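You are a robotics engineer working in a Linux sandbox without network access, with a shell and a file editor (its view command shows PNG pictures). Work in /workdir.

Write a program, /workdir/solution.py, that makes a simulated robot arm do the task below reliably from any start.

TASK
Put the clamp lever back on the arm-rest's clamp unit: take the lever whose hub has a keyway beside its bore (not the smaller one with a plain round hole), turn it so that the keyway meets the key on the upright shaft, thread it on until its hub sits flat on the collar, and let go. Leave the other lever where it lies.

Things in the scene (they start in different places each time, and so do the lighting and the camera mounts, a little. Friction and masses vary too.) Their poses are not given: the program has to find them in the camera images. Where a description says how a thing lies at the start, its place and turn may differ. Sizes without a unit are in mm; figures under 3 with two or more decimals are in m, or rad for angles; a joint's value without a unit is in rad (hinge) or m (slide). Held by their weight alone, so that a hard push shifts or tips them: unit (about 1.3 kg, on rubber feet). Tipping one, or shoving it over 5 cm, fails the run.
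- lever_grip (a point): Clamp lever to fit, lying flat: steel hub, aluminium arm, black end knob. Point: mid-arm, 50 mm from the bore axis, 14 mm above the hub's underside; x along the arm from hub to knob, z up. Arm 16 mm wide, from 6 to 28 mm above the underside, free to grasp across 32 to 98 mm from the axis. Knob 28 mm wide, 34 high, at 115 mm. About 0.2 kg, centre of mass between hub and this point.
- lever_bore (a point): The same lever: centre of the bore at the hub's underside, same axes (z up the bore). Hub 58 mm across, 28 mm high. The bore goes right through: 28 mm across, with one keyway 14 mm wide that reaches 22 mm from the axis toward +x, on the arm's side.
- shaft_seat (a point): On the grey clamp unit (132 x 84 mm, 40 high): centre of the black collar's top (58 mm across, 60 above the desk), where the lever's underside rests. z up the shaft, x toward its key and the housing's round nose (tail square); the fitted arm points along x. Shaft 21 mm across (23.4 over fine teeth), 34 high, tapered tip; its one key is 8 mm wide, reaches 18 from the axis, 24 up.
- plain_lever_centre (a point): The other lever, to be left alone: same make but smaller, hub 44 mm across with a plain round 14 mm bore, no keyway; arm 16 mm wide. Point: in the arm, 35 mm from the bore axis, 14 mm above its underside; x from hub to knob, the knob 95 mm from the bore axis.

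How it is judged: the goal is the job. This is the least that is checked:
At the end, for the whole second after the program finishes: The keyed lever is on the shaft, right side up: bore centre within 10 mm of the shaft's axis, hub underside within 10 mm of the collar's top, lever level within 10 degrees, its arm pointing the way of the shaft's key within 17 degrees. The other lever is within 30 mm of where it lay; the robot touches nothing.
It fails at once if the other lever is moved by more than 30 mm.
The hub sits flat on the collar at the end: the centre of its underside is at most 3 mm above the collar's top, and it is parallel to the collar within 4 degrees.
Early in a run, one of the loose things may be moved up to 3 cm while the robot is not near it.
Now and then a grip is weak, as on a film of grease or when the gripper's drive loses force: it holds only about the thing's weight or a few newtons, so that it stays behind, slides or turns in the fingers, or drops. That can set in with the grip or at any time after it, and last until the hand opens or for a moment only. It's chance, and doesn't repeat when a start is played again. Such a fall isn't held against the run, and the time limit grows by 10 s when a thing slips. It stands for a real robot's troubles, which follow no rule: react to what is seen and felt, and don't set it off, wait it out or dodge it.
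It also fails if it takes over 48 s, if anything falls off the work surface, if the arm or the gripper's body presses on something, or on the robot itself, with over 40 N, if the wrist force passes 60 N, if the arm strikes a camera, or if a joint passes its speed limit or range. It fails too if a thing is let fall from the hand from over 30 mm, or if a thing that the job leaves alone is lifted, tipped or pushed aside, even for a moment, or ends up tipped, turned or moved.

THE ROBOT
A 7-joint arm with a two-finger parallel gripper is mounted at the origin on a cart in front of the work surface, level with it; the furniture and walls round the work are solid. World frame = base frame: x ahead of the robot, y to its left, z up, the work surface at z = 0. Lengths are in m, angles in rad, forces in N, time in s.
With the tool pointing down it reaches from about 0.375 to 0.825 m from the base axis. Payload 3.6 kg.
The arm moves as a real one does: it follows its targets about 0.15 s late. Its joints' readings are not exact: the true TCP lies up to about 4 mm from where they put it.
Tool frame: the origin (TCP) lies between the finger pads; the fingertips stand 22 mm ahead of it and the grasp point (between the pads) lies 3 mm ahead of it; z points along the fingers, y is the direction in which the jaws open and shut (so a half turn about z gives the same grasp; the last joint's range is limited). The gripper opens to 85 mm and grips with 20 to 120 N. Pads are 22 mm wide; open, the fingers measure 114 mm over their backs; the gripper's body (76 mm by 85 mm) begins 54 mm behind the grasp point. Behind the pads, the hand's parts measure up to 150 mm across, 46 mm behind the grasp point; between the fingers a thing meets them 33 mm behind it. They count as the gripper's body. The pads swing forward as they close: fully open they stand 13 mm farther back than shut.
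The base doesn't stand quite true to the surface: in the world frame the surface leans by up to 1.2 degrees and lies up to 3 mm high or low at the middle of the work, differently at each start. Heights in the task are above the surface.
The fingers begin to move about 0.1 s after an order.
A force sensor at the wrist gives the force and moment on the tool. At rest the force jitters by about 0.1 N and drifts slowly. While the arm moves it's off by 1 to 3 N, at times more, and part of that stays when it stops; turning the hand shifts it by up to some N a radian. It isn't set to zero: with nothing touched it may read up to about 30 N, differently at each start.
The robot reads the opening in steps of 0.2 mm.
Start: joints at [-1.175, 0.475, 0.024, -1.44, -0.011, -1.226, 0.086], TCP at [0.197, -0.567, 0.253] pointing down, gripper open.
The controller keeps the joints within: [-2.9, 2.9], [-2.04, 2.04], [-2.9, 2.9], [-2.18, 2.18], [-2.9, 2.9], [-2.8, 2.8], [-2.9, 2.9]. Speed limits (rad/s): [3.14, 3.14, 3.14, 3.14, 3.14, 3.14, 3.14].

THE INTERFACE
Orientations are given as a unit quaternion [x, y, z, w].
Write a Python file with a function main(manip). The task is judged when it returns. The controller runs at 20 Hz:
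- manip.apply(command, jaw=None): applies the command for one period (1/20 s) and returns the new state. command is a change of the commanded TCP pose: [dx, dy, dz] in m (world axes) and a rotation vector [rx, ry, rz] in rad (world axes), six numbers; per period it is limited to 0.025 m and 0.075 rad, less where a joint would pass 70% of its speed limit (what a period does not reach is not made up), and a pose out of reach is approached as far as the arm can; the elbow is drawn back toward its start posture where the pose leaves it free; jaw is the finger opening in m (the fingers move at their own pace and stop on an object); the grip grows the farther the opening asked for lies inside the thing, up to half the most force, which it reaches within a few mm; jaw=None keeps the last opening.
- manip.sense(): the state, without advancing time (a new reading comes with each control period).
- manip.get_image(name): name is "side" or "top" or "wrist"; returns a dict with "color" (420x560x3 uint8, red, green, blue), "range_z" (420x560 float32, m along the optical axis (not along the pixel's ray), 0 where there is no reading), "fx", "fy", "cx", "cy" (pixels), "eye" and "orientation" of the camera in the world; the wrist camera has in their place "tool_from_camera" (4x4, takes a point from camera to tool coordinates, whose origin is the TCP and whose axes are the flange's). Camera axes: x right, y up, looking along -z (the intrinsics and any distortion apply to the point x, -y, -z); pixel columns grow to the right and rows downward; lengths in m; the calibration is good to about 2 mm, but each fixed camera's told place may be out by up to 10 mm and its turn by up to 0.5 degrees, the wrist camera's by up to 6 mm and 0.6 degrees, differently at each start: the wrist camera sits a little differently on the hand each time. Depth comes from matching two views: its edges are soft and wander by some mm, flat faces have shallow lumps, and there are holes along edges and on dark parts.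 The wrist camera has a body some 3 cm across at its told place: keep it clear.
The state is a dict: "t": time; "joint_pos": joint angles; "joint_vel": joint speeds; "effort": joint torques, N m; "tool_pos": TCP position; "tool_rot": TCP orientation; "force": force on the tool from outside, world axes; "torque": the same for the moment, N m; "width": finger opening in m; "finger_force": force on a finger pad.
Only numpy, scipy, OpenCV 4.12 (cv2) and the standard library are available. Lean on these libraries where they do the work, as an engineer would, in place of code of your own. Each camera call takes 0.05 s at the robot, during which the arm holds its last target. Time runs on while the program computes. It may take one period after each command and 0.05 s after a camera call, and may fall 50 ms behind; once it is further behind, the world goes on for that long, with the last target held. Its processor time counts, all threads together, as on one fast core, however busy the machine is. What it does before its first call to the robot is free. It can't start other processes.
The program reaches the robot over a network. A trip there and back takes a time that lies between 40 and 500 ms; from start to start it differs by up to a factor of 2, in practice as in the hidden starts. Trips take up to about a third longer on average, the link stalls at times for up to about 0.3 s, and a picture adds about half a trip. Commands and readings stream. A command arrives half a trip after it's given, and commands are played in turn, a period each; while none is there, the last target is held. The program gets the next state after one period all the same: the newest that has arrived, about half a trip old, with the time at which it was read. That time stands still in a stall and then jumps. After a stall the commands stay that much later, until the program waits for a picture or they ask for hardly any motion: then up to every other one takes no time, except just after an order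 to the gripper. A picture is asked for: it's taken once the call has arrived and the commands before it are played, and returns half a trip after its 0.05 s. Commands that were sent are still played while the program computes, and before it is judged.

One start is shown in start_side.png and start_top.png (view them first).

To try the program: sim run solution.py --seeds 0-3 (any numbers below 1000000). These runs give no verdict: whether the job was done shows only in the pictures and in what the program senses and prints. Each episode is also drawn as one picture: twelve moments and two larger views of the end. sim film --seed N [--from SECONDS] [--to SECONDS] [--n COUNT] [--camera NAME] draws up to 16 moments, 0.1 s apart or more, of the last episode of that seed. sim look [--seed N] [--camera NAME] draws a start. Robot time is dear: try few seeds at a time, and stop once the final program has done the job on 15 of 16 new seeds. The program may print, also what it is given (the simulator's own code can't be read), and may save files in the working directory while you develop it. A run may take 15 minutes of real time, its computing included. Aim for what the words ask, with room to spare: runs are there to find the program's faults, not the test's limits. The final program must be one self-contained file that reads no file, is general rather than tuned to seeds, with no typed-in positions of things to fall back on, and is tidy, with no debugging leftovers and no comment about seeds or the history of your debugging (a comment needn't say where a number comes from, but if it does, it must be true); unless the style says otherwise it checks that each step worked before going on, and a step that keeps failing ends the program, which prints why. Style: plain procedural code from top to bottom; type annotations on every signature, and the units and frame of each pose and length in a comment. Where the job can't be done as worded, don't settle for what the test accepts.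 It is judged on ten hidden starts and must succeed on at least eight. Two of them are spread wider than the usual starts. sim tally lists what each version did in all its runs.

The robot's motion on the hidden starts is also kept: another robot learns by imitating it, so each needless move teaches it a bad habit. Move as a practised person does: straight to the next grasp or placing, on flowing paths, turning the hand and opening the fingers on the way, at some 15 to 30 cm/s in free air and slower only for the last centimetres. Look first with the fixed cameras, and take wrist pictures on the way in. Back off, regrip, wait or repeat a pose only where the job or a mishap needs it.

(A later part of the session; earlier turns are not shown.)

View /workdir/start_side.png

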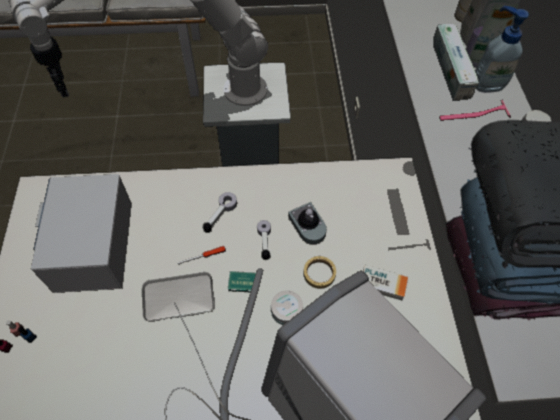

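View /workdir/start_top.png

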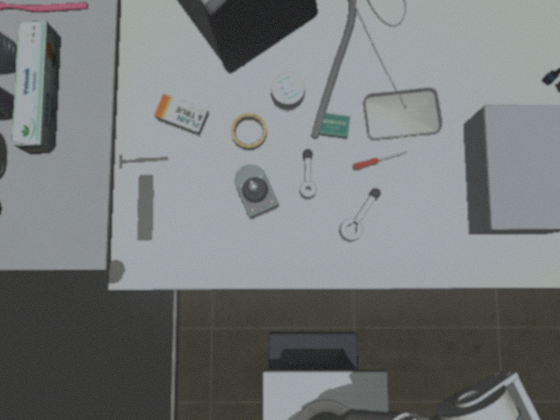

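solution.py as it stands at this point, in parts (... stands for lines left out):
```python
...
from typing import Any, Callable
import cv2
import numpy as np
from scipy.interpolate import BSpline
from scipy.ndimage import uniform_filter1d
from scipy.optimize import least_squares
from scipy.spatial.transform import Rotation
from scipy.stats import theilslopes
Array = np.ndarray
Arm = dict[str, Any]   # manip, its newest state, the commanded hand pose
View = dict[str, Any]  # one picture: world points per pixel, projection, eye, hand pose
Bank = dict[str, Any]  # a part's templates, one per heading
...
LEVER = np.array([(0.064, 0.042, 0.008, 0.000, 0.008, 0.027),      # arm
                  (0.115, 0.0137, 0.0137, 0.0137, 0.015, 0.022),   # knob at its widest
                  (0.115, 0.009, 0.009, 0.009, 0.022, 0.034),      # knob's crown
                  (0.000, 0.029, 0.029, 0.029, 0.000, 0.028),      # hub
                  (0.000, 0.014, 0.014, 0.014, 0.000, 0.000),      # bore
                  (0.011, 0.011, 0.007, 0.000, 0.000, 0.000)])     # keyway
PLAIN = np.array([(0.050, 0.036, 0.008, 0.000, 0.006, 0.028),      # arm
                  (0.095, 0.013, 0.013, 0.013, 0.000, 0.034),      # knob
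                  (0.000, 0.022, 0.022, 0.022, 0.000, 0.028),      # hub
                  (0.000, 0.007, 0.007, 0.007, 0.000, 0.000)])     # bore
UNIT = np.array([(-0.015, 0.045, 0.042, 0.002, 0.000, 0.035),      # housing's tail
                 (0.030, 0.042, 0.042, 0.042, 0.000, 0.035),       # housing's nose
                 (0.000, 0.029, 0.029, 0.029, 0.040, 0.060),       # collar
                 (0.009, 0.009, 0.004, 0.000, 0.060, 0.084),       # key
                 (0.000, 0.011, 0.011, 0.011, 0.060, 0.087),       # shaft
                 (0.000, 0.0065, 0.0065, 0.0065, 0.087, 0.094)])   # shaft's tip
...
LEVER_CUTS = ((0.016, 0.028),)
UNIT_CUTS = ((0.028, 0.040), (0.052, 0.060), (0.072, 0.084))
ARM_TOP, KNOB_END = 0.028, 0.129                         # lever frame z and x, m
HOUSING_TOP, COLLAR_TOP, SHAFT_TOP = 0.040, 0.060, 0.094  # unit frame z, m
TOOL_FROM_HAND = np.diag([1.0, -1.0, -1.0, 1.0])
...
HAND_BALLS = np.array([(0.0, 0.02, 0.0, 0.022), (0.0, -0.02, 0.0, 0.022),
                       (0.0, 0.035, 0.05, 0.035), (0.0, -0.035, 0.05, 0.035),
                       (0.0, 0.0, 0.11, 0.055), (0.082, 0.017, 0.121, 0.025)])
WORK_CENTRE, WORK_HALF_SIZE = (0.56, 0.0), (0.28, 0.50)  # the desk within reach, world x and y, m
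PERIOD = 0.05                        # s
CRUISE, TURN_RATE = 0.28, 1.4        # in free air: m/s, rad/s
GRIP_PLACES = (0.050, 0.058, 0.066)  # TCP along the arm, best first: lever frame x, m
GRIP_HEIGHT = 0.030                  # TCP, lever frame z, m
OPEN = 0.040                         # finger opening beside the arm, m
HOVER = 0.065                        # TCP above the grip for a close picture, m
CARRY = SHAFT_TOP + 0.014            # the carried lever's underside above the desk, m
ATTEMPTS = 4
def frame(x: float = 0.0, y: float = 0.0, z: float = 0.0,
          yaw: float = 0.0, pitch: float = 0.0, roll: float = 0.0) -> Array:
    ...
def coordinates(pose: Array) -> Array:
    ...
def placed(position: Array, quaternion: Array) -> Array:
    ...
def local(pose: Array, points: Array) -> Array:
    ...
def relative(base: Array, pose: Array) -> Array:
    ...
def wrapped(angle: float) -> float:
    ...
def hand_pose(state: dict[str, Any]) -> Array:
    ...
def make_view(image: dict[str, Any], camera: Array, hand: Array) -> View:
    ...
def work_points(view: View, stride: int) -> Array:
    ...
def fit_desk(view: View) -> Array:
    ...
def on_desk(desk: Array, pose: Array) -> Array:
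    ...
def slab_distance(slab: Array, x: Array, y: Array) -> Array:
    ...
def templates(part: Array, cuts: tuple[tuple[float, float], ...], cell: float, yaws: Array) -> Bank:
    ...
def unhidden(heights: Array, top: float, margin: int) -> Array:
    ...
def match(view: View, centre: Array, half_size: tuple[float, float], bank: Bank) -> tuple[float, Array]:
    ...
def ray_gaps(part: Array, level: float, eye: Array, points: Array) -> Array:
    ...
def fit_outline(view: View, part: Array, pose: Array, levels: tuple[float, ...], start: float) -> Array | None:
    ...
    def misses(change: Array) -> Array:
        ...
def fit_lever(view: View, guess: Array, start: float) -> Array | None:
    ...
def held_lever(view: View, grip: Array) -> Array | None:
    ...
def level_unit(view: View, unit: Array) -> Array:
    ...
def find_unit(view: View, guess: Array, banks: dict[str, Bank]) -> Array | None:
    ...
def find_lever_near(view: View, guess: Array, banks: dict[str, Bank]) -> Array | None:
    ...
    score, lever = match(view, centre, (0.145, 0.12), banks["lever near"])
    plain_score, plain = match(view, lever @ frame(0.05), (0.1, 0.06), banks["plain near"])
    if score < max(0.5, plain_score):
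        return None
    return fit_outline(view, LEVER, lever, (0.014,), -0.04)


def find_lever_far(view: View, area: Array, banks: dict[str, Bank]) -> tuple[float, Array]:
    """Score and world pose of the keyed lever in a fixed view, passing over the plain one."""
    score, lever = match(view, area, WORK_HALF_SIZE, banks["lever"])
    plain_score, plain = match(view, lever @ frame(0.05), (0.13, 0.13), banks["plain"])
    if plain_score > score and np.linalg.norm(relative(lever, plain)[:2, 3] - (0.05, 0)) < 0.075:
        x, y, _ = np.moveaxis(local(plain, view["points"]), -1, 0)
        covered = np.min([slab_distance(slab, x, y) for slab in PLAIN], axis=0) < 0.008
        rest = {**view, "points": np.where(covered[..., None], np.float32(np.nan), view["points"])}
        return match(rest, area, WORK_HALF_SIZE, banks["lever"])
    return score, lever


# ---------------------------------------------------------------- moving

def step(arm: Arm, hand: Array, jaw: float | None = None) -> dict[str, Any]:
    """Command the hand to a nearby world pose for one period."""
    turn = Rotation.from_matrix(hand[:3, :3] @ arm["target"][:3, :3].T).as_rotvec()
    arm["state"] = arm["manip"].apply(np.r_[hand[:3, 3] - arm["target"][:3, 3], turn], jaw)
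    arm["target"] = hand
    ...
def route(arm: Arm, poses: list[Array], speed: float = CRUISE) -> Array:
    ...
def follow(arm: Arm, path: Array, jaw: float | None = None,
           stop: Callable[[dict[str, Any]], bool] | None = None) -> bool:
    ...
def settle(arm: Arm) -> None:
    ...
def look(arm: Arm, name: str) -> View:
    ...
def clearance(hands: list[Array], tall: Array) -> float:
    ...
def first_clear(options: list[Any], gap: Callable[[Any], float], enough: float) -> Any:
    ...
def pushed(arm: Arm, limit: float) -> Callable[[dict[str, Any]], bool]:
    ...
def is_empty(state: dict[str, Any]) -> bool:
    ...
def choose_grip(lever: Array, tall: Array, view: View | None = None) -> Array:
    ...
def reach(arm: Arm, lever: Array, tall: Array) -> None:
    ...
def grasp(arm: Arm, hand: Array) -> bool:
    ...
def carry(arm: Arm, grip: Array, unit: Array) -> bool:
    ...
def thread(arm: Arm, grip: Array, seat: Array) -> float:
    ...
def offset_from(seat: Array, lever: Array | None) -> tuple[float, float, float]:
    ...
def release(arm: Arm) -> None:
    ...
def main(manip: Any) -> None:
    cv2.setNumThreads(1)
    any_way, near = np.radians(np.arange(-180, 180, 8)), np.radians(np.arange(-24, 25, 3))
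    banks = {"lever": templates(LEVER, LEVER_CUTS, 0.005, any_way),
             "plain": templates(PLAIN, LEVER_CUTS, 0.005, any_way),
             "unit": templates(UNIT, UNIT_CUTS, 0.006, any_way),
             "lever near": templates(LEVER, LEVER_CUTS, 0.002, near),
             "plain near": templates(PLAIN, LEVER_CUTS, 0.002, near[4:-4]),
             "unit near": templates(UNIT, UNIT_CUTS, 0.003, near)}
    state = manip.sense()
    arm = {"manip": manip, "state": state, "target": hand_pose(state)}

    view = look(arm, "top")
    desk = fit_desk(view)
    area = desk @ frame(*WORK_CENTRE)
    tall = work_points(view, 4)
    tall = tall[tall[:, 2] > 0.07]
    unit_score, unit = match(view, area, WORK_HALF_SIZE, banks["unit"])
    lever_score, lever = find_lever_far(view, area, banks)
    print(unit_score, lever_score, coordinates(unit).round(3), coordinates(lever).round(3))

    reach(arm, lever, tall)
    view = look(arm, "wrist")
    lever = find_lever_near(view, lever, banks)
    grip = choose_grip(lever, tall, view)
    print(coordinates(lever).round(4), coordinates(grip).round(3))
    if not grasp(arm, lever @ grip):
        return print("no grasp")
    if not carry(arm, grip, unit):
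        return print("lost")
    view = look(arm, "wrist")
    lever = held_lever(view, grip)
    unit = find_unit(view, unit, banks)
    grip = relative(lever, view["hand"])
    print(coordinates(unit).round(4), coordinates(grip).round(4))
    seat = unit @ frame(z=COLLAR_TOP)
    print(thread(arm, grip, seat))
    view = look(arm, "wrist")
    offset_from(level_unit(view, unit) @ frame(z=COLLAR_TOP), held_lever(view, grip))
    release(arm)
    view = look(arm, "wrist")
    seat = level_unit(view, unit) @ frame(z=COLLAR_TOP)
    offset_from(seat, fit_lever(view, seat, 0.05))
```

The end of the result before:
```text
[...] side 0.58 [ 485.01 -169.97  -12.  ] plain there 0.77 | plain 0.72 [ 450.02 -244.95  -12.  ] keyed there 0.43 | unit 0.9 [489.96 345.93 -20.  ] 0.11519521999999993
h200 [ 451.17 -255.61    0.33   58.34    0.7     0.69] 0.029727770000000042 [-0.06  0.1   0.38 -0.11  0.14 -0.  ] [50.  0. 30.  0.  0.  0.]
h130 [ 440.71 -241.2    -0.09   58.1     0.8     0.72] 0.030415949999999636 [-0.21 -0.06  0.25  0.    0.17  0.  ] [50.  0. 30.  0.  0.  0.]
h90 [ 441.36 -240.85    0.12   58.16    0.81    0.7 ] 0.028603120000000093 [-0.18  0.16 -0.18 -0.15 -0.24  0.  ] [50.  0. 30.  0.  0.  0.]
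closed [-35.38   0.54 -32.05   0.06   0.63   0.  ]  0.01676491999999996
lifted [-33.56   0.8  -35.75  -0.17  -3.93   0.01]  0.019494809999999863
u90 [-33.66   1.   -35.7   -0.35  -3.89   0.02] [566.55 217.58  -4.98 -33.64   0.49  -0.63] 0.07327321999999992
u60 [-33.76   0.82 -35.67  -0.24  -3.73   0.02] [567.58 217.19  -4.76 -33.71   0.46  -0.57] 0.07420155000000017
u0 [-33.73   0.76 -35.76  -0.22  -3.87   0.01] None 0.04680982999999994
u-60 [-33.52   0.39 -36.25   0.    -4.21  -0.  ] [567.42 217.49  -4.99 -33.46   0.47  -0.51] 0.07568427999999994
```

```bash
cd /workdir; python3 - <<'E'
s=open('solution.py').read()
a=s.index('def find_lever_far');b=s.index('# ---------------------------------------------------------------- moving')
s=s[:a]+s[b:]
s=s.replace('find_lever_far(view, area, banks)','match(view, area, WORK_HALF_SIZE, banks["lever"])').replace('''             "plain": templates(PLAIN, LEVER_CUTS, 0.005, any_way),\n''','')
open('solution.py','w').write(s)
E
cat solution.py wrap.txt > dev.py; sim run dev.py --seeds 1-3
```

```text
seed 1: ran (13.62 s, 0.2 s of it while the program computed)
  peaks (forces smoothed over 0.04 s; joint_speed as a share of its limit): {'wrist_N': 11.66, 'joint_speed': 0.57}
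  printed:
    0.9318244457244873 0.8133783340454102 [ 0.628  0.34  -0.006  0.628  0.012  0.014] [ 5.150e-01 -2.500e-01 -6.000e-03  2.862e+00 -1.800e-02  1.000e-03]
    [ 5.2630e-01 -2.6930e-01  2.4000e-03  2.9003e+00 -1.6000e-02  1.1700e-02] [0.066 0.    0.03  0.    0.    0.   ]
    [ 0.634   0.3255 -0.0027  0.6496  0.0187  0.0111] [ 0.0671 -0.0047  0.0311 -0.0235  0.0104  0.    ]
    T 8.82 h 42.0 bore [ -3.7 -14.6  44.1] trim [0. 0.] F [0. 0. 0.] w 0.0146 61
    T 8.87 h 42.0 bore [-1.6 -6.  43.7] trim [0. 0.] F [-0.9  0.3 -0.1] w 0.0146 61
    T 8.92 h 42.0 bore [ 0.2  0.9 43.3] trim [0. 0.] F [-1.4  2.3 -0.2] w 0.0146 61
    T 8.97 h 39.8 bore [ 0.8  2.7 42.9] trim [-0.  -0.1] F [0.2 0.6 0.1] w 0.0146 61
    T 9.02 h 39.8 bore [ 0.6  1.5 42.6] trim [-0.1 -0.3] F [ 0.2  0.1 -0.5] w 0.0146 61
    T 9.07 h 39.8 bore [ 0.3 -0.3 42.4] trim [-0.1 -0.4] F [ 1.2 -0.4  0.1] w 0.0146 61
    T 9.12 h 37.5 bore [ 0.1 -1.2 42.2] trim [-0.1 -0.4] F [ 0.9 -0.8  0.8] w 0.0146 61
    T 9.17 h 35.2 bore [-0.3 -1.7 41.6] trim [-0.2 -0.3] F [ 0.4 -1.1  0.3] w 0.0146 61
    T 9.22 h 35.2 bore [-0.3 -1.8 40.9] trim [-0.1 -0.2] F [ 0.4 -0.2  0.5] w 0.0146 61
    T 9.27 h 35.2 bore [-0.1 -1.8 40.3] trim [-0.1 -0. ] F [0.1 0.2 0.2] w 0.0146 61
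    T 9.32 h 35.2 bore [ 0.1 -1.5 39.2] trim [-0.1  0.1] F [-0.   0.2 -0.2] w 0.0146 61
    T 9.37 h 35.2 bore [ 0.2 -1.1 37.9] trim [-0.1  0.3] F [-0.1 -0.3 -0.2] w 0.0146 61
    T 9.42 h 33.0 bore [ 0.3 -0.5 36.8] trim [-0.1  0.3] F [-0.2  0.5 -0.6] w 0.0146 61
    T 9.47 h 30.7 bore [ 0.3  0.3 36.1] trim [-0.1  0.4] F [-0.5  0.8 -0.6] w 0.0146 61
    T 9.52 h 28.5 bore [ 0.4  0.6 35.8] trim [-0.2  0.3] F [-0.2  0.3 -0.2] w 0.0146 61
    T 9.57 h 26.2 bore [ 0.6  0.5 35.4] trim [-0.2  0.3] F [0.2 0.3 0.5] w 0.0146 61
    T 9.62 h 24.0 bore [ 0.7  0.4 34.6] trim [-0.2  0.3] F [-0.5  0.1  0.4] w 0.0146 61
    T 9.67 h 21.8 bore [ 0.9  0.4 33.2] trim [-0.3  0.2] F [ 0.3 -0.1 -0. ] w 0.0146 61
    T 9.72 h 19.5 bore [ 1.3  0.3 31.6] trim [-0.4  0.2] F [0.1 0.1 0.2] w 0.0146 61
    T 9.77 h 17.3 bore [ 1.8  0.1 29.9] trim [-0.5  0.2] F [-0.   0.2  0.6] w 0.0146 61
    T 9.82 h 15.0 bore [ 2.2 -0.1 28.2] trim [-0.6  0.2] F [0.8 0.1 1. ] w 0.0146 61
    T 9.87 h 12.8 bore [ 2.1 -0.2 25.9] trim [-0.8  0.2] F [0.6 0.  0.3] w 0.0146 61
    T 9.92 h 10.5 bore [ 1.7 -0.1 23.4] trim [-1.   0.2] F [-0.5  0.4 -0.4] w 0.0146 61
    T 9.97 h 8.3 bore [ 1.3 -0.  20.9] trim [-1.1  0.2] F [-0.5  0.2 -1.1] w 0.0146 61
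    T 10.02 h 6.0 bore [ 1.   0.  18.5] trim [-1.2  0.2] F [ 0.1  0.7 -0.6] w 0.0146 61
    T 10.07 h 4.3 bore [ 0.7  0.1 16.1] trim [-1.3  0.2] F [ 0.8  0.3 -0.1] w 0.0146 61
    T 10.12 h 2.9 bore [ 0.4  0.1 13.8] trim [-1.3  0.2] F [ 0.3 -0.3  0.5] w 0.0146 61
    T 10.17 h 2.0 bore [ 0.2  0.1 11.5] trim [-1.4  0.2] F [-0.2  0.5  0.8] w 0.0146 61
    T 10.22 h 1.2 bore [-0.1  0.2  9.2] trim [-1.4  0.2] F [ 0.5 -0.6  0.6] w 0.0146 61
    T 10.27 h 0.7 bore [-0.2  0.2  7.2] trim [-1.4  0.2] F [ 0.6 -0.4  0.5] w 0.0146 61
    T 10.32 h 0.2 bore [-0.4  0.2  5.4] trim [-1.4  0.1] F [ 0.7 -0.5 -0.3] w 0.0146 61
    T 10.37 h -0.3 bore [-0.5  0.2  4. ] trim [-1.3  0.1] F [ 0.1 -0.1  0. ] w 0.0146 61
    T 10.42 h -0.8 bore [-0.5  0.2  2.9] trim [-1.3  0.1] F [-0.2  0.1 -0.4] w 0.0146 61
    T 10.47 h -1.3 bore [-0.6  0.2  2. ] trim [-1.2  0.1] F [ 0.1  0.1 -0.1] w 0.0146 61
    T 10.52 h -1.8 bore [-0.6  0.1  1.4] trim [-1.2  0.1] F [0.6 0.1 2.2] w 0.0146 61
    T 10.57 h -2.3 bore [-0.5  0.1  1.1] trim [-1.2  0.1] F [0.7 0.9 4.7] w 0.0146 62
    T 10.62 h -2.8 bore [-0.4  0.1  0.9] trim [-1.1  0. ] F [1.9 1.2 7.5] w 0.0146 62
    0.0008589415214310114
    offset [-1.1  0.2  2.2  0.   1.5]
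    offset [-1.6 -1.   1.9  0.8  0.1]
    LOG 0.4216_0.0992
seed 2: ran (14.42 s, 0.23 s of it while the program computed)
  peaks (forces smoothed over 0.04 s; joint_speed as a share of its limit): {'wrist_N': 14.41, 'joint_speed': 0.55}
  printed:
    0.9576098918914795 0.7110220193862915 [ 0.466  0.298  0.007 -0.628  0.002  0.02 ] [ 0.515 -0.19  -0.     1.466 -0.018 -0.009]
    [ 0.5129 -0.2013 -0.0067  1.5316 -0.0137 -0.0073] [0.058 0.    0.03  0.    0.    0.   ]
    [ 0.4677  0.3259 -0.0018 -0.5753  0.0015  0.0054] [ 0.056   0.0002  0.0312 -0.0114 -0.0037  0.    ]
    T 8.86 h 42.0 bore [ -2.4 -22.1  47.1] trim [0. 0.] F [0. 0. 0.] w 0.0146 60
    T 8.91 h 42.0 bore [ -2.1 -17.   46.1] trim [0. 0.] F [0.  0.3 0.2] w 0.0146 60
    T 8.96 h 42.0 bore [ -1.8 -12.9  45.2] trim [0. 0.] F [-0.1 -0.  -0.5] w 0.0146 60
    T 9.01 h 42.0 bore [-1.5 -9.7 44.5] trim [0. 0.] F [-0.2  0.5  0.2] w 0.0146 60
    T 9.06 h 42.0 bore [-1.3 -7.6 43.9] trim [0. 0.] F [ 0.7 -0.3  0.3] w 0.0146 60
    T 9.11 h 42.0 bore [-1.2 -6.4 43.6] trim [0. 0.] F [ 0.3 -0.  -0.1] w 0.0146 60
    T 9.16 h 42.0 bore [-1.1 -5.6 43.5] trim [0. 0.] F [ 0.5 -0.5 -0.4] w 0.0146 60
    T 9.21 h 42.0 bore [-1.  -5.2 43.4] trim [0. 0.] F [ 0.4 -0.1 -0.3] w 0.0146 60
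    T 9.26 h 42.0 bore [-0.9 -5.  43.4] trim [0. 0.] F [ 0.2  0.  -0.1] w 0.0146 60
    T 9.31 h 42.0 bore [-0.9 -4.9 43.2] trim [0.1 0.4] F [-0.1 -0.1  0.1] w 0.0146 60
    T 9.36 h 42.0 bore [-0.9 -4.7 43.1] trim [0.1 0.8] F [-0.  -0.   0.4] w 0.0146 60
    T 9.41 h 42.0 bore [-0.9 -4.6 43. ] trim [0.2 1.2] F [-0.2  0.2  0.3] w 0.0146 60
    T 9.46 h 42.0 bore [-0.8 -4.4 42.8] trim [0.3 1.5] F [ 0.  -0.   0.3] w 0.0146 60
    T 9.51 h 42.0 bore [-0.8 -4.3 42.7] trim [0.4 1.9] F [-0.2 -0.4 -0.1] w 0.0146 60
    T 9.56 h 42.0 bore [-0.8 -4.1 42.6] trim [0.4 2.2] F [ 0.  -0.2 -0. ] w 0.0146 60
    T 9.61 h 42.0 bore [-0.8 -3.9 42.4] trim [0.5 2.6] F [ 0.1 -0.  -0.1] w 0.0146 60
    T 9.66 h 42.0 bore [-0.9 -3.9 42.3] trim [0.5 2.9] F [ 0.1 -0.1  0.1] w 0.0146 60
    T 9.71 h 42.0 bore [-0.9 -3.8 42.2] trim [0.6 3.2] F [-0.1 -0.3 -0.1] w 0.0146 60
    T 9.76 h 42.0 bore [-0.9 -3.4 42.3] trim [0.7 3.5] F [-0.2 -0.  -0.1] w 0.0146 60
    T 9.81 h 42.0 bore [-0.7 -2.9 42.4] trim [0.8 3.8] F [-0.   0.1 -0.3] w 0.0146 60
    T 9.86 h 42.0 bore [-0.7 -2.6 42.5] trim [0.8 4. ] F [ 0.   0.3 -0.1] w 0.0146 60
    T 9.91 h 42.0 bore [-0.6 -2.2 42.6] trim [0.9 4.2] F [-0.  -0.1 -0. ] w 0.0146 60
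    T 9.96 h 42.0 bore [-0.5 -1.8 42.7] trim [0.9 4.4] F [-0. -0.  0.] w 0.0146 60
    T 10.01 h 42.0 bore [-0.4 -1.5 42.7] trim [1.  4.5] F [-0.2  0.3  0.3] w 0.0146 60
    T 10.06 h 42.0 bore [-0.3 -1.2 42.7] trim [1.  4.6] F [0.1 0.  0.4] w 0.0146 60
    T 10.11 h 39.8 bore [-0.3 -0.9 42.7] trim [1.  4.7] F [ 0.1 -0.  -0.2] w 0.0146 60
    T 10.16 h 37.5 bore [-0.2 -0.7 42.7] trim [1.  4.8] F [ 0.   0.2 -0.1] w 0.0146 60
    T 10.21 h 35.2 bore [-0.2 -0.5 42.7] trim [1.1 4.9] F [-0.  -0.1 -0.2] w 0.0146 60
    T 10.26 h 33.0 bore [-0.1 -0.4 42.6] trim [1.1 4.9] F [ 0.  -0.3 -0. ] w 0.0146 60
    T 10.31 h 30.7 bore [-0.1 -0.2 42.5] trim [1.1 5. ] F [-0.  -0.3 -0.3] w 0.0146 60
    T 10.36 h 28.5 bore [ 0.3  0.8 42.3] trim [1.1 5. ] F [ 0.1 -0.4  0.2] w 0.0146 60
    T 10.41 h 26.2 bore [ 0.9  2.3 42. ] trim [1.1 4.9] F [-0.3  0.1  0.9] w 0.0146 60
    T 10.46 h 24.0 bore [ 1.1  2.9 40.4] trim [1.  4.7] F [0.3 0.4 0.6] w 0.0146 60
    T 10.51 h 21.8 bore [ 0.9  2.4 37.9] trim [0.9 4.5] F [ 0.1  0.5 -0. ] w 0.0146 60
    T 10.56 h 19.5 bore [ 0.7  2.  35.1] trim [0.8 4.3] F [ 0.2  0.2 -0.6] w 0.0146 60
    T 10.61 h 17.3 bore [ 0.5  1.6 32.3] trim [0.8 4.1] F [ 0.5 -0.1 -0.8] w 0.0146 60
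    T 10.66 h 15.0 bore [ 0.4  1.2 29.6] trim [0.8 4. ] F [ 0.9  0.6 -1.3] w 0.0146 60
    T 10.71 h 12.8 bore [ 0.3  0.8 27. ] trim [0.7 3.9] F [ 0.9  1.4 -0.2] w 0.0146 60
    T 10.76 h 10.5 bore [ 0.1  0.5 24.4] trim [0.7 3.8] F [ 0.4  0.8 -0.7] w 0.0146 60
    T 10.81 h 8.3 bore [ 0.1  0.2 22. ] trim [0.7 3.8] F [-0.   0.3 -0.2] w 0.0146 60
    T 10.86 h 6.0 bore [-0.1 -0.1 19.5] trim [0.7 3.8] F [-0.3 -0.3  0.4] w 0.0146 60
    T 10.91 h 4.3 bore [-0.1 -0.3 17.2] trim [0.7 3.8] F [ 0.1 -0.2  0.3] w 0.0146 60
    T 10.96 h 2.9 bore [-0.2 -0.5 14.8] trim [0.7 3.8] F [ 0.3 -0.   0.3] w 0.0146 60
    T 11.01 h 2.0 bore [-0.2 -0.6 12.5] trim [0.7 3.9] F [ 0.3 -0.1  0.1] w 0.0146 60
    T 11.06 h 1.2 bore [-0.2 -0.7 10.2] trim [0.7 3.9] F [-0.2  0.1  0.2] w 0.0146 60
    T 11.11 h 0.7 bore [-0.3 -0.8  8.2] trim [0.7 4. ] F [-1.   0.6  0.1] w 0.0146 60
    T 11.16 h 0.2 bore [-0.3 -0.8  6.5] trim [0.8 4. ] F [ 0.   0.7 -0.2] w 0.0146 60
    T 11.21 h -0.3 bore [-0.3 -0.8  5.1] trim [0.8 4.1] F [0.3 0.1 0.1] w 0.0146 60
    T 11.26 h -0.8 bore [-0.3 -0.8  4. ] trim [0.8 4.2] F [ 0.1  0.4 -0.3] w 0.0146 60
    T 11.31 h -1.3 bore [-0.3 -0.7  3.1] trim [0.8 4.2] F [-0.1  0.   0.7] w 0.0146 60
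    T 11.36 h -1.8 bore [-0.1 -0.7  2.6] trim [0.9 4.3] F [-0.4 -0.5  3.4] w 0.0146 61
    T 11.41 h -2.3 bore [-0.  -0.7  2.5] trim [0.9 4.3] F [-0.2 -0.   7.3] w 0.0146 61
    0.002494413822402293
    offset [-0.2 -0.5  2.5 -0.3  0.8]
    offset [ 0.2 -0.9  1.7 -2.  -0.3]
    LOG 0.3839_0.0689
seed 3: ran (15.36 s, 0.23 s of it while the program computed)
  peaks (forces smoothed over 0.04 s; joint_speed as a share of its limit): {'wrist_N': 12.08, 'joint_speed': 0.55}
  printed:
    0.9448357820510864 0.8231719732284546 [ 0.598  0.13  -0.002  0.07  -0.017 -0.003] [ 6.350e-01 -3.200e-01 -1.000e-03  2.862e+00  1.700e-02 -3.000e-03]
    [ 6.3540e-01 -3.1900e-01 -1.2000e-03  2.8428e+00  1.7700e-02 -2.4000e-03] [0.066 0.    0.03  0.    0.    0.   ]
    [ 0.6022  0.1384 -0.0007  0.113  -0.0166  0.0075] [ 0.0711  0.0005  0.031  -0.0295  0.0048  0.    ]
    T 9.47 h 42.0 bore [-11.  -14.3  45.1] trim [0. 0.] F [0. 0. 0.] w 0.0144 62
    T 9.53 h 42.0 bore [-9.5 -7.6 44.5] trim [0. 0.] F [0.1 0.1 0.3] w 0.0144 62
    T 9.57 h 42.0 bore [-8.1 -0.7 43.9] trim [0. 0.] F [0.  3.1 0.3] w 0.0144 62
    T 9.62 h 42.0 bore [-7.1  2.3 43.4] trim [0. 0.] F [-0.2  0.6 -0.5] w 0.0144 62
    T 9.68 h 42.0 bore [-6.3  2.1 43. ] trim [0. 0.] F [ 0.1 -0.9 -0.5] w 0.0144 62
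    T 9.72 h 42.0 bore [-5.8  1.2 42.8] trim [0. 0.] F [ 0.1 -0.5 -0.7] w 0.0144 62
    T 9.78 h 42.0 bore [-5.4 -0.4 42.7] trim [0. 0.] F [-0.  -0.3 -0.2] w 0.0144 62
    T 9.82 h 42.0 bore [-5.2 -2.  42.7] trim [0. 0.] F [ 0.1 -1.2 -0.4] w 0.0144 62
    T 9.88 h 42.0 bore [-4.9 -3.  42.7] trim [0. 0.] F [ 0.1 -0.4 -0.3] w 0.0144 62
    T 9.93 h 42.0 bore [-4.8 -3.9 42.7] trim [0.4 0.2] F [ 0.4 -0.1  0.2] w 0.0144 62
    T 9.97 h 42.0 bore [-4.6 -4.8 42.7] trim [0.8 0.6] F [-0.  -0.1 -0.5] w 0.0144 62
    T 10.03 h 42.0 bore [-4.5 -5.7 42.7] trim [1.1 0.9] F [-0.  -0.5 -0.1] w 0.0144 62
    T 10.07 h 42.0 bore [-4.5 -5.  42.7] trim [1.5 1.4] F [ 0.3  0.7 -0.1] w 0.0144 62
    T 10.12 h 42.0 bore [-4.4 -3.6 42.7] trim [1.9 1.8] F [-0.6  0.7 -0.2] w 0.0144 62
    T 10.18 h 42.0 bore [-4.1 -2.3 42.6] trim [2.2 2.1] F [-0.5 -0.   0.2] w 0.0144 62
    T 10.22 h 42.0 bore [-3.8 -1.2 42.6] trim [2.5 2.3] F [ 0.2 -0.3  0.3] w 0.0144 62
    T 10.28 h 42.0 bore [-3.6 -0.2 42.6] trim [2.8 2.4] F [ 0.4 -0.5  0.1] w 0.0144 62
    T 10.32 h 42.0 bore [-3.3  0.7 42.6] trim [3.1 2.4] F [-0.4 -0.6 -0.2] w 0.0144 62
    T 10.38 h 42.0 bore [-3.   1.6 42.6] trim [3.4 2.3] F [-0.1  0.5 -0.1] w 0.0144 62
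    T 10.43 h 42.0 bore [-2.7  2.6 42.5] trim [3.6 2.2] F [-0.6 -0.2 -0.5] w 0.0144 62
    T 10.47 h 42.0 bore [-2.4  3.6 42.5] trim [3.9 2. ] F [-0.3  0.2 -0.2] w 0.0144 62
    T 10.53 h 42.0 bore [-2.1  4.6 42.5] trim [4.  1.7] F [0.1 0.3 0.2] w 0.0144 62
    T 10.57 h 42.0 bore [-2.   5.  42.5] trim [4.2 1.3] F [0.3 0.3 0. ] w 0.0144 62
    T 10.62 h 42.0 bore [-1.8  5.3 42.5] trim [4.4 0.9] F [ 0.2 -0.1 -0.3] w 0.0144 62
    T 10.68 h 42.0 bore [-1.6  5.4 42.5] trim [4.5 0.5] F [0.2 0.1 0. ] w 0.0144 62
    T 10.72 h 42.0 bore [-1.5  5.5 42.5] trim [4.6 0.1] F [ 0.5  0.  -0.2] w 0.0144 62
    T 10.78 h 42.0 bore [-1.3  5.5 42.5] trim [ 4.8 -0.4] F [-0.3  0.8 -0.2] w 0.0144 62
    T 10.82 h 42.0 bore [-1.   4.4 42.5] trim [ 4.9 -0.8] F [-0.3  0.5  0.4] w 0.0144 62
    T 10.88 h 42.0 bore [-0.8  3.  42.5] trim [ 5.  -1.1] F [ 0.2 -0.3  0.3] w 0.0144 62
    T 10.93 h 42.0 bore [-0.5  1.7 42.6] trim [ 5.  -1.4] F [-0.1 -0.3  0.6] w 0.0144 62
    T 10.97 h 42.0 bore [-0.3  0.4 42.6] trim [ 5.1 -1.5] F [ 0.5 -0.3  0.1] w 0.0144 62
    T 11.03 h 39.8 bore [-0.1 -0.8 42.6] trim [ 5.1 -1.6] F [-0.1 -0.3  0.2] w 0.0144 62
    T 11.07 h 37.5 bore [ 0.  -1.9 42.6] trim [ 5.1 -1.5] F [-0.1  0.2 -0.6] w 0.0144 62
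    T 11.12 h 35.2 bore [ 0.2 -2.9 42.6] trim [ 5.1 -1.3] F [ 0.3  0.4 -0.5] w 0.0144 62
    T 11.18 h 33.0 bore [ 0.2 -4.  42.3] trim [ 5.1 -1.1] F [0.2 0.2 0.1] w 0.0144 62
    T 11.22 h 30.7 bore [ 0.  -5.  41.4] trim [ 5.1 -0.8] F [-0.8 -0.1  0.8] w 0.0144 62
    T 11.28 h 28.5 bore [ 0.5 -5.8 40. ] trim [ 5.1 -0.4] F [ 0.2 -0.4 -0.4] w 0.0144 62
    T 11.32 h 26.2 bore [ 1.  -5.9 38.4] trim [5.  0.1] F [-0.3 -0.5 -0.1] w 0.0144 62
    T 11.38 h 24.0 bore [ 1.6 -4.6 36.6] trim [4.9 0.6] F [ 0.7 -0.1  0.8] w 0.0144 62
    T 11.43 h 21.8 bore [ 2.1 -2.5 34.6] trim [4.8 0.9] F [ 0.6 -0.1  0.4] w 0.0144 62
    T 11.47 h 19.5 bore [ 2.  -1.  32.4] trim [4.6 1.1] F [-0.5  0.1  0. ] w 0.0144 62
    T 11.53 h 17.3 bore [ 1.5  0.2 30. ] trim [4.5 1.2] F [-0.3  0.2  0.4] w 0.0144 62
    T 11.57 h 15.0 bore [ 1.1  1.3 27.5] trim [4.3 1.2] F [-0.2  0.3  0.7] w 0.0144 62
    T 11.62 h 12.8 bore [ 0.7  1.8 25.2] trim [4.3 1.1] F [ 0.8 -1.1  0.8] w 0.0144 62
    T 11.68 h 10.5 bore [ 0.4  1.7 23.1] trim [4.2 0.9] F [ 0.7 -3.1  0.7] w 0.0144 62
    T 11.72 h 8.3 bore [ 0.1  1.3 20.6] trim [4.2 0.8] F [ 0.1 -0.2  0.2] w 0.0144 62
    T 11.78 h 6.0 bore [ 0.   0.7 18.1] trim [4.2 0.7] F [-0.3 -0.6 -0.1] w 0.0144 62
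    T 11.82 h 4.3 bore [-0.1 -0.3 15.8] trim [4.2 0.6] F [ 0.2 -0.1 -0.6] w 0.0144 62
    T 11.88 h 2.9 bore [-0.2 -1.1 13.5] trim [4.2 0.7] F [ 0.9 -0.4  0.2] w 0.0144 62
    T 11.93 h 2.0 bore [-0.3 -0.7 11.2] trim [4.2 0.8] F [0.7 0.1 0.5] w 0.0144 62
    T 11.97 h 1.2 bore [-0.4 -0.4  9. ] trim [4.2 0.8] F [ 0.3  0.3 -0.5] w 0.0144 62
    T 12.03 h 0.7 bore [-0.6 -0.2  7.1] trim [4.2 0.8] F [ 0.3 -0.4 -0.3] w 0.0144 62
    T 12.07 h 0.2 bore [-0.6 -0.1  5.4] trim [4.3 0.9] F [ 0.2 -0.7 -0.3] w 0.0144 62
    T 12.12 h -0.3 bore [-0.7  0.1  4.1] trim [4.3 0.9] F [ 0.4 -0.1  0.5] w 0.0144 62
    T 12.18 h -0.8 bore [-0.7  0.2  3. ] trim [4.4 0.9] F [ 0.2 -0.2  0.5] w 0.0144 62
    T 12.22 h -1.3 bore [-0.6  0.3  2.2] trim [4.4 0.8] F [-0.2 -0.2  0.6] w 0.0144 62
    T 12.28 h -1.8 bore [-0.6  0.4  1.5] trim [4.5 0.8] F [-0.  -0.1  0.9] w 0.0144 62
    T 12.32 h -2.3 bore [-0.5  0.4  1.1] trim [4.5 0.8] F [ 0.7 -0.   4.5] w 0.0144 62
    T 12.38 h -2.8 bore [-0.4  0.4  0.9] trim [4.6 0.7] F [0.5 0.2 7.3] w 0.0144 63
    0.0008578450961125375
    offset [-0.9 -1.1  2.3  0.5  1.4]
    offset [-0.9  2.6  1.5 -1.1 -0.2]
    LOG 0.3760_0.0801
seed 1 drawn, picture: /workdir/pics/film_11_1.png
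seed 2 drawn, picture: /workdir/pics/film_11_2.png
seed 3 drawn, picture: /workdir/pics/film_11_3.png
3 run
```

View /workdir/pics/film_11_3.png

```bash
cd /workdir; cat > t4.py <<'E'
import pickle,sys,numpy as np,cv2
from solution import *
np.set_printoptions(suppress=True,precision=1,linewidth=200)
rows=[]
for f in sys.argv[1:]:
    log,pics=pickle.load(open(f'd/r_{f}.pkl','rb'))
    p0=pics[0][2]['tool_pos'];C=p0+np.cumsum([l[0][:3] for l in log],0);M=np.array([l[2]['tool_pos'] for l in log]);J=np.array([l[2]['joint_pos'] for l in log]);t=np.array([l[2]['t'] for l in log])
    print(f,'start-nominal',(p0-[.197,-.567,.253])*1e3)
    for n,im,b,a,k in pics[1:]: print('  pic',round(b['t'],2),round(a['t'],2),(b['tool_pos']-C[k-1])*1e3,(a['tool_pos']-C[k-1])*1e3,np.round(a['joint_pos'],2).tolist())
    im=np.full((500,1600,3),255,np.uint8)
    def plot(y,col,y0,s): cv2.polylines(im,[np.c_[t*100,y0-y*s].astype(np.int32)],False,col,1,cv2.LINE_AA)
    for k in range(16):cv2.line(im,(k*100,0),(k*100,500),(220,220,220))
    for y in(200,350):cv2.line(im,(0,y),(1600,y),(150,150,150))
    plot(np.r_[0,np.linalg.norm(np.diff(M,axis=0),axis=1)/np.maximum(np.diff(t),.01)],(0,0,0),200,500);plot(M[:,2],(200,0,0),200,500)
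    plot(J[:,2],(0,150,0),350,200);plot(J[:,6],(0,0,200),350,40);plot(J[:,0],(200,0,200),350,100)
    rows.append(im)
cv2.imwrite('m.png',np.vstack(rows))
E
python3 t4.py 0.4216_0.0992 0.3839_0.0689 0.3760_0.0801
```

View /workdir/m.png

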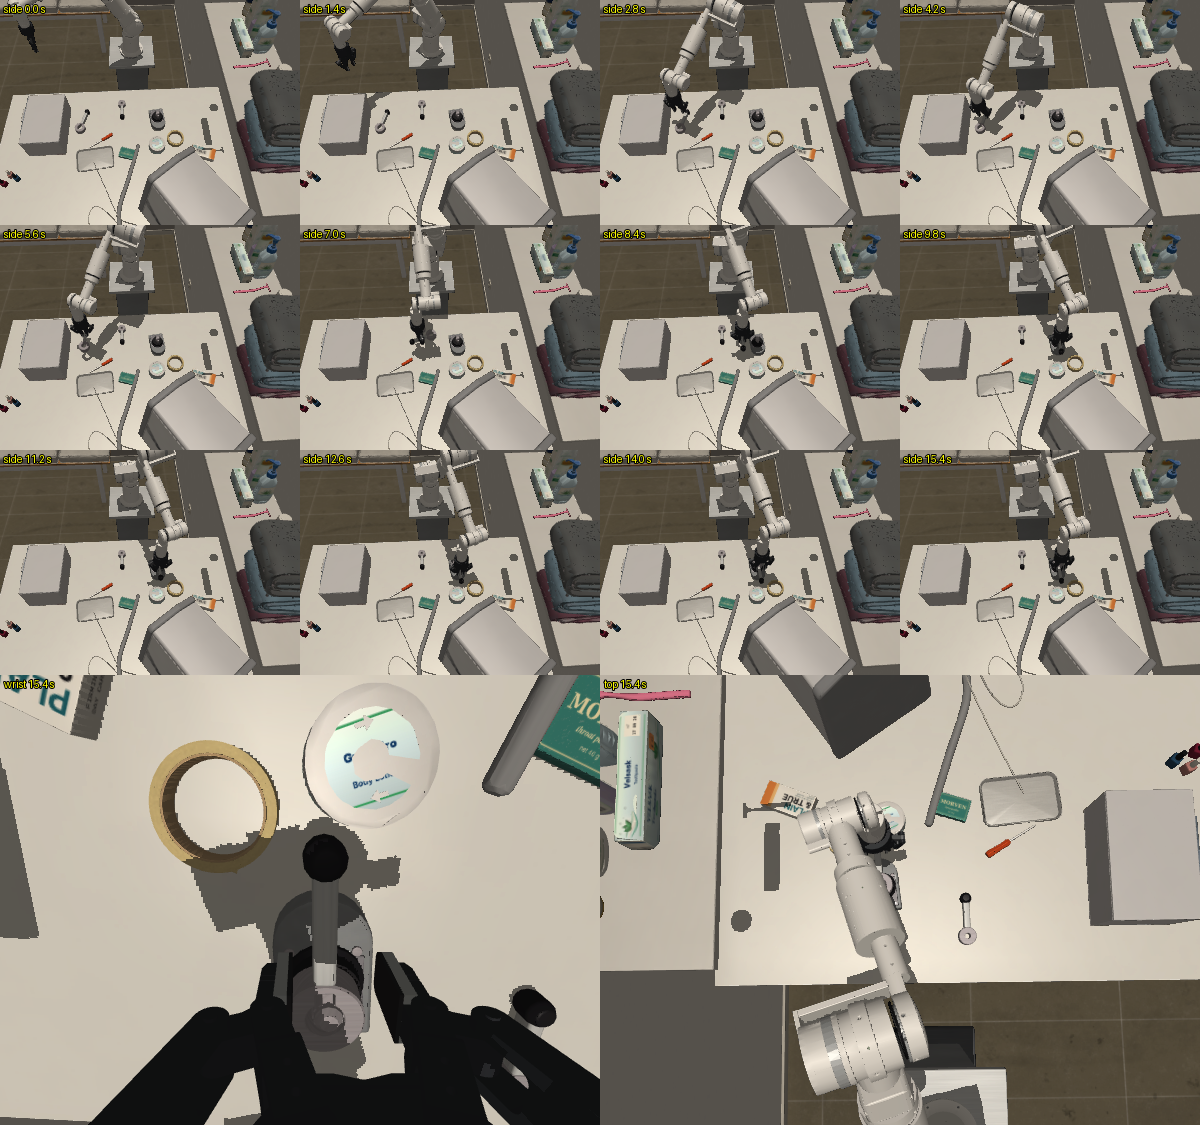

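```text
0.4216_0.0992 start-nominal [-0.4 -0.2  0. ]
  pic 2.59 2.82 [2.9 1.4 4.7] [1.2 0.3 1.4] [-0.16, 0.62, -0.32, -1.75, 0.25, -0.83, 2.83]
  pic 7.77 7.99 [-4.4 -3.4  0.6] [-1.   3.1  1. ] [0.2, 0.9, 0.55, -1.04, -0.43, -1.32, 0.06]
  pic 10.67 10.88 [ 0.5  0.6 -0.2] [ 0.5  0.6 -0.2] [0.42, 0.97, 0.28, -0.97, -0.23, -1.27, 0.03]
  pic 12.03 12.26 [ 0.8  0.6 -3.7] [ 0.4  0.5 -0.4] [0.44, 0.92, 0.24, -0.88, -0.19, -1.39, 0.01]
0.3839_0.0689 start-nominal [ 3.7  3.7 -1.4]
  pic 3.3 3.53 [-4.3 -3.7  1.8] [-3.8 -3.4  1.7] [-0.44, 0.49, 0.33, -1.89, -0.18, -0.78, -1.48]
  pic 7.48 7.72 [-2.6 -4.3  3.1] [-2.7 -2.3  2.2] [0.72, 0.44, -0.27, -1.85, 0.16, -0.85, 1.01]
  pic 11.46 11.68 [-3.6 -3.7  0.2] [-3.5 -3.8 -0.1] [0.64, 0.64, -0.06, -1.63, 0.04, -0.87, 1.16]
  pic 12.83 13.07 [-3.5 -3.3 -2.6] [-3.8 -3.5  1.1] [0.63, 0.56, -0.04, -1.58, 0.02, -1.0, 1.18]
0.3760_0.0801 start-nominal [ 4.9  1.4 -0.1]
  pic 3.1 3.32 [-2.8 -0.2  5. ] [-4.1 -1.   1.6] [-0.27, 0.79, -0.27, -1.37, 0.24, -0.99, 2.83]
  pic 8.22 8.43 [-4.7 -3.4  1.3] [-4.9 -1.8  0.6] [-0.1, 0.61, 0.38, -1.55, -0.26, -1.02, 0.29]
  pic 12.43 12.64 [-4.8 -1.1 -0.4] [-4.7 -1.1 -0.6] [0.2, 0.76, 0.13, -1.38, -0.11, -1.0, 0.28]
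  pic 13.79 14.01 [-4.5 -0.9 -3.1] [-4.9 -1.1 -0.2] [0.21, 0.7, 0.12, -1.31, -0.08, -1.13, 0.26]
```

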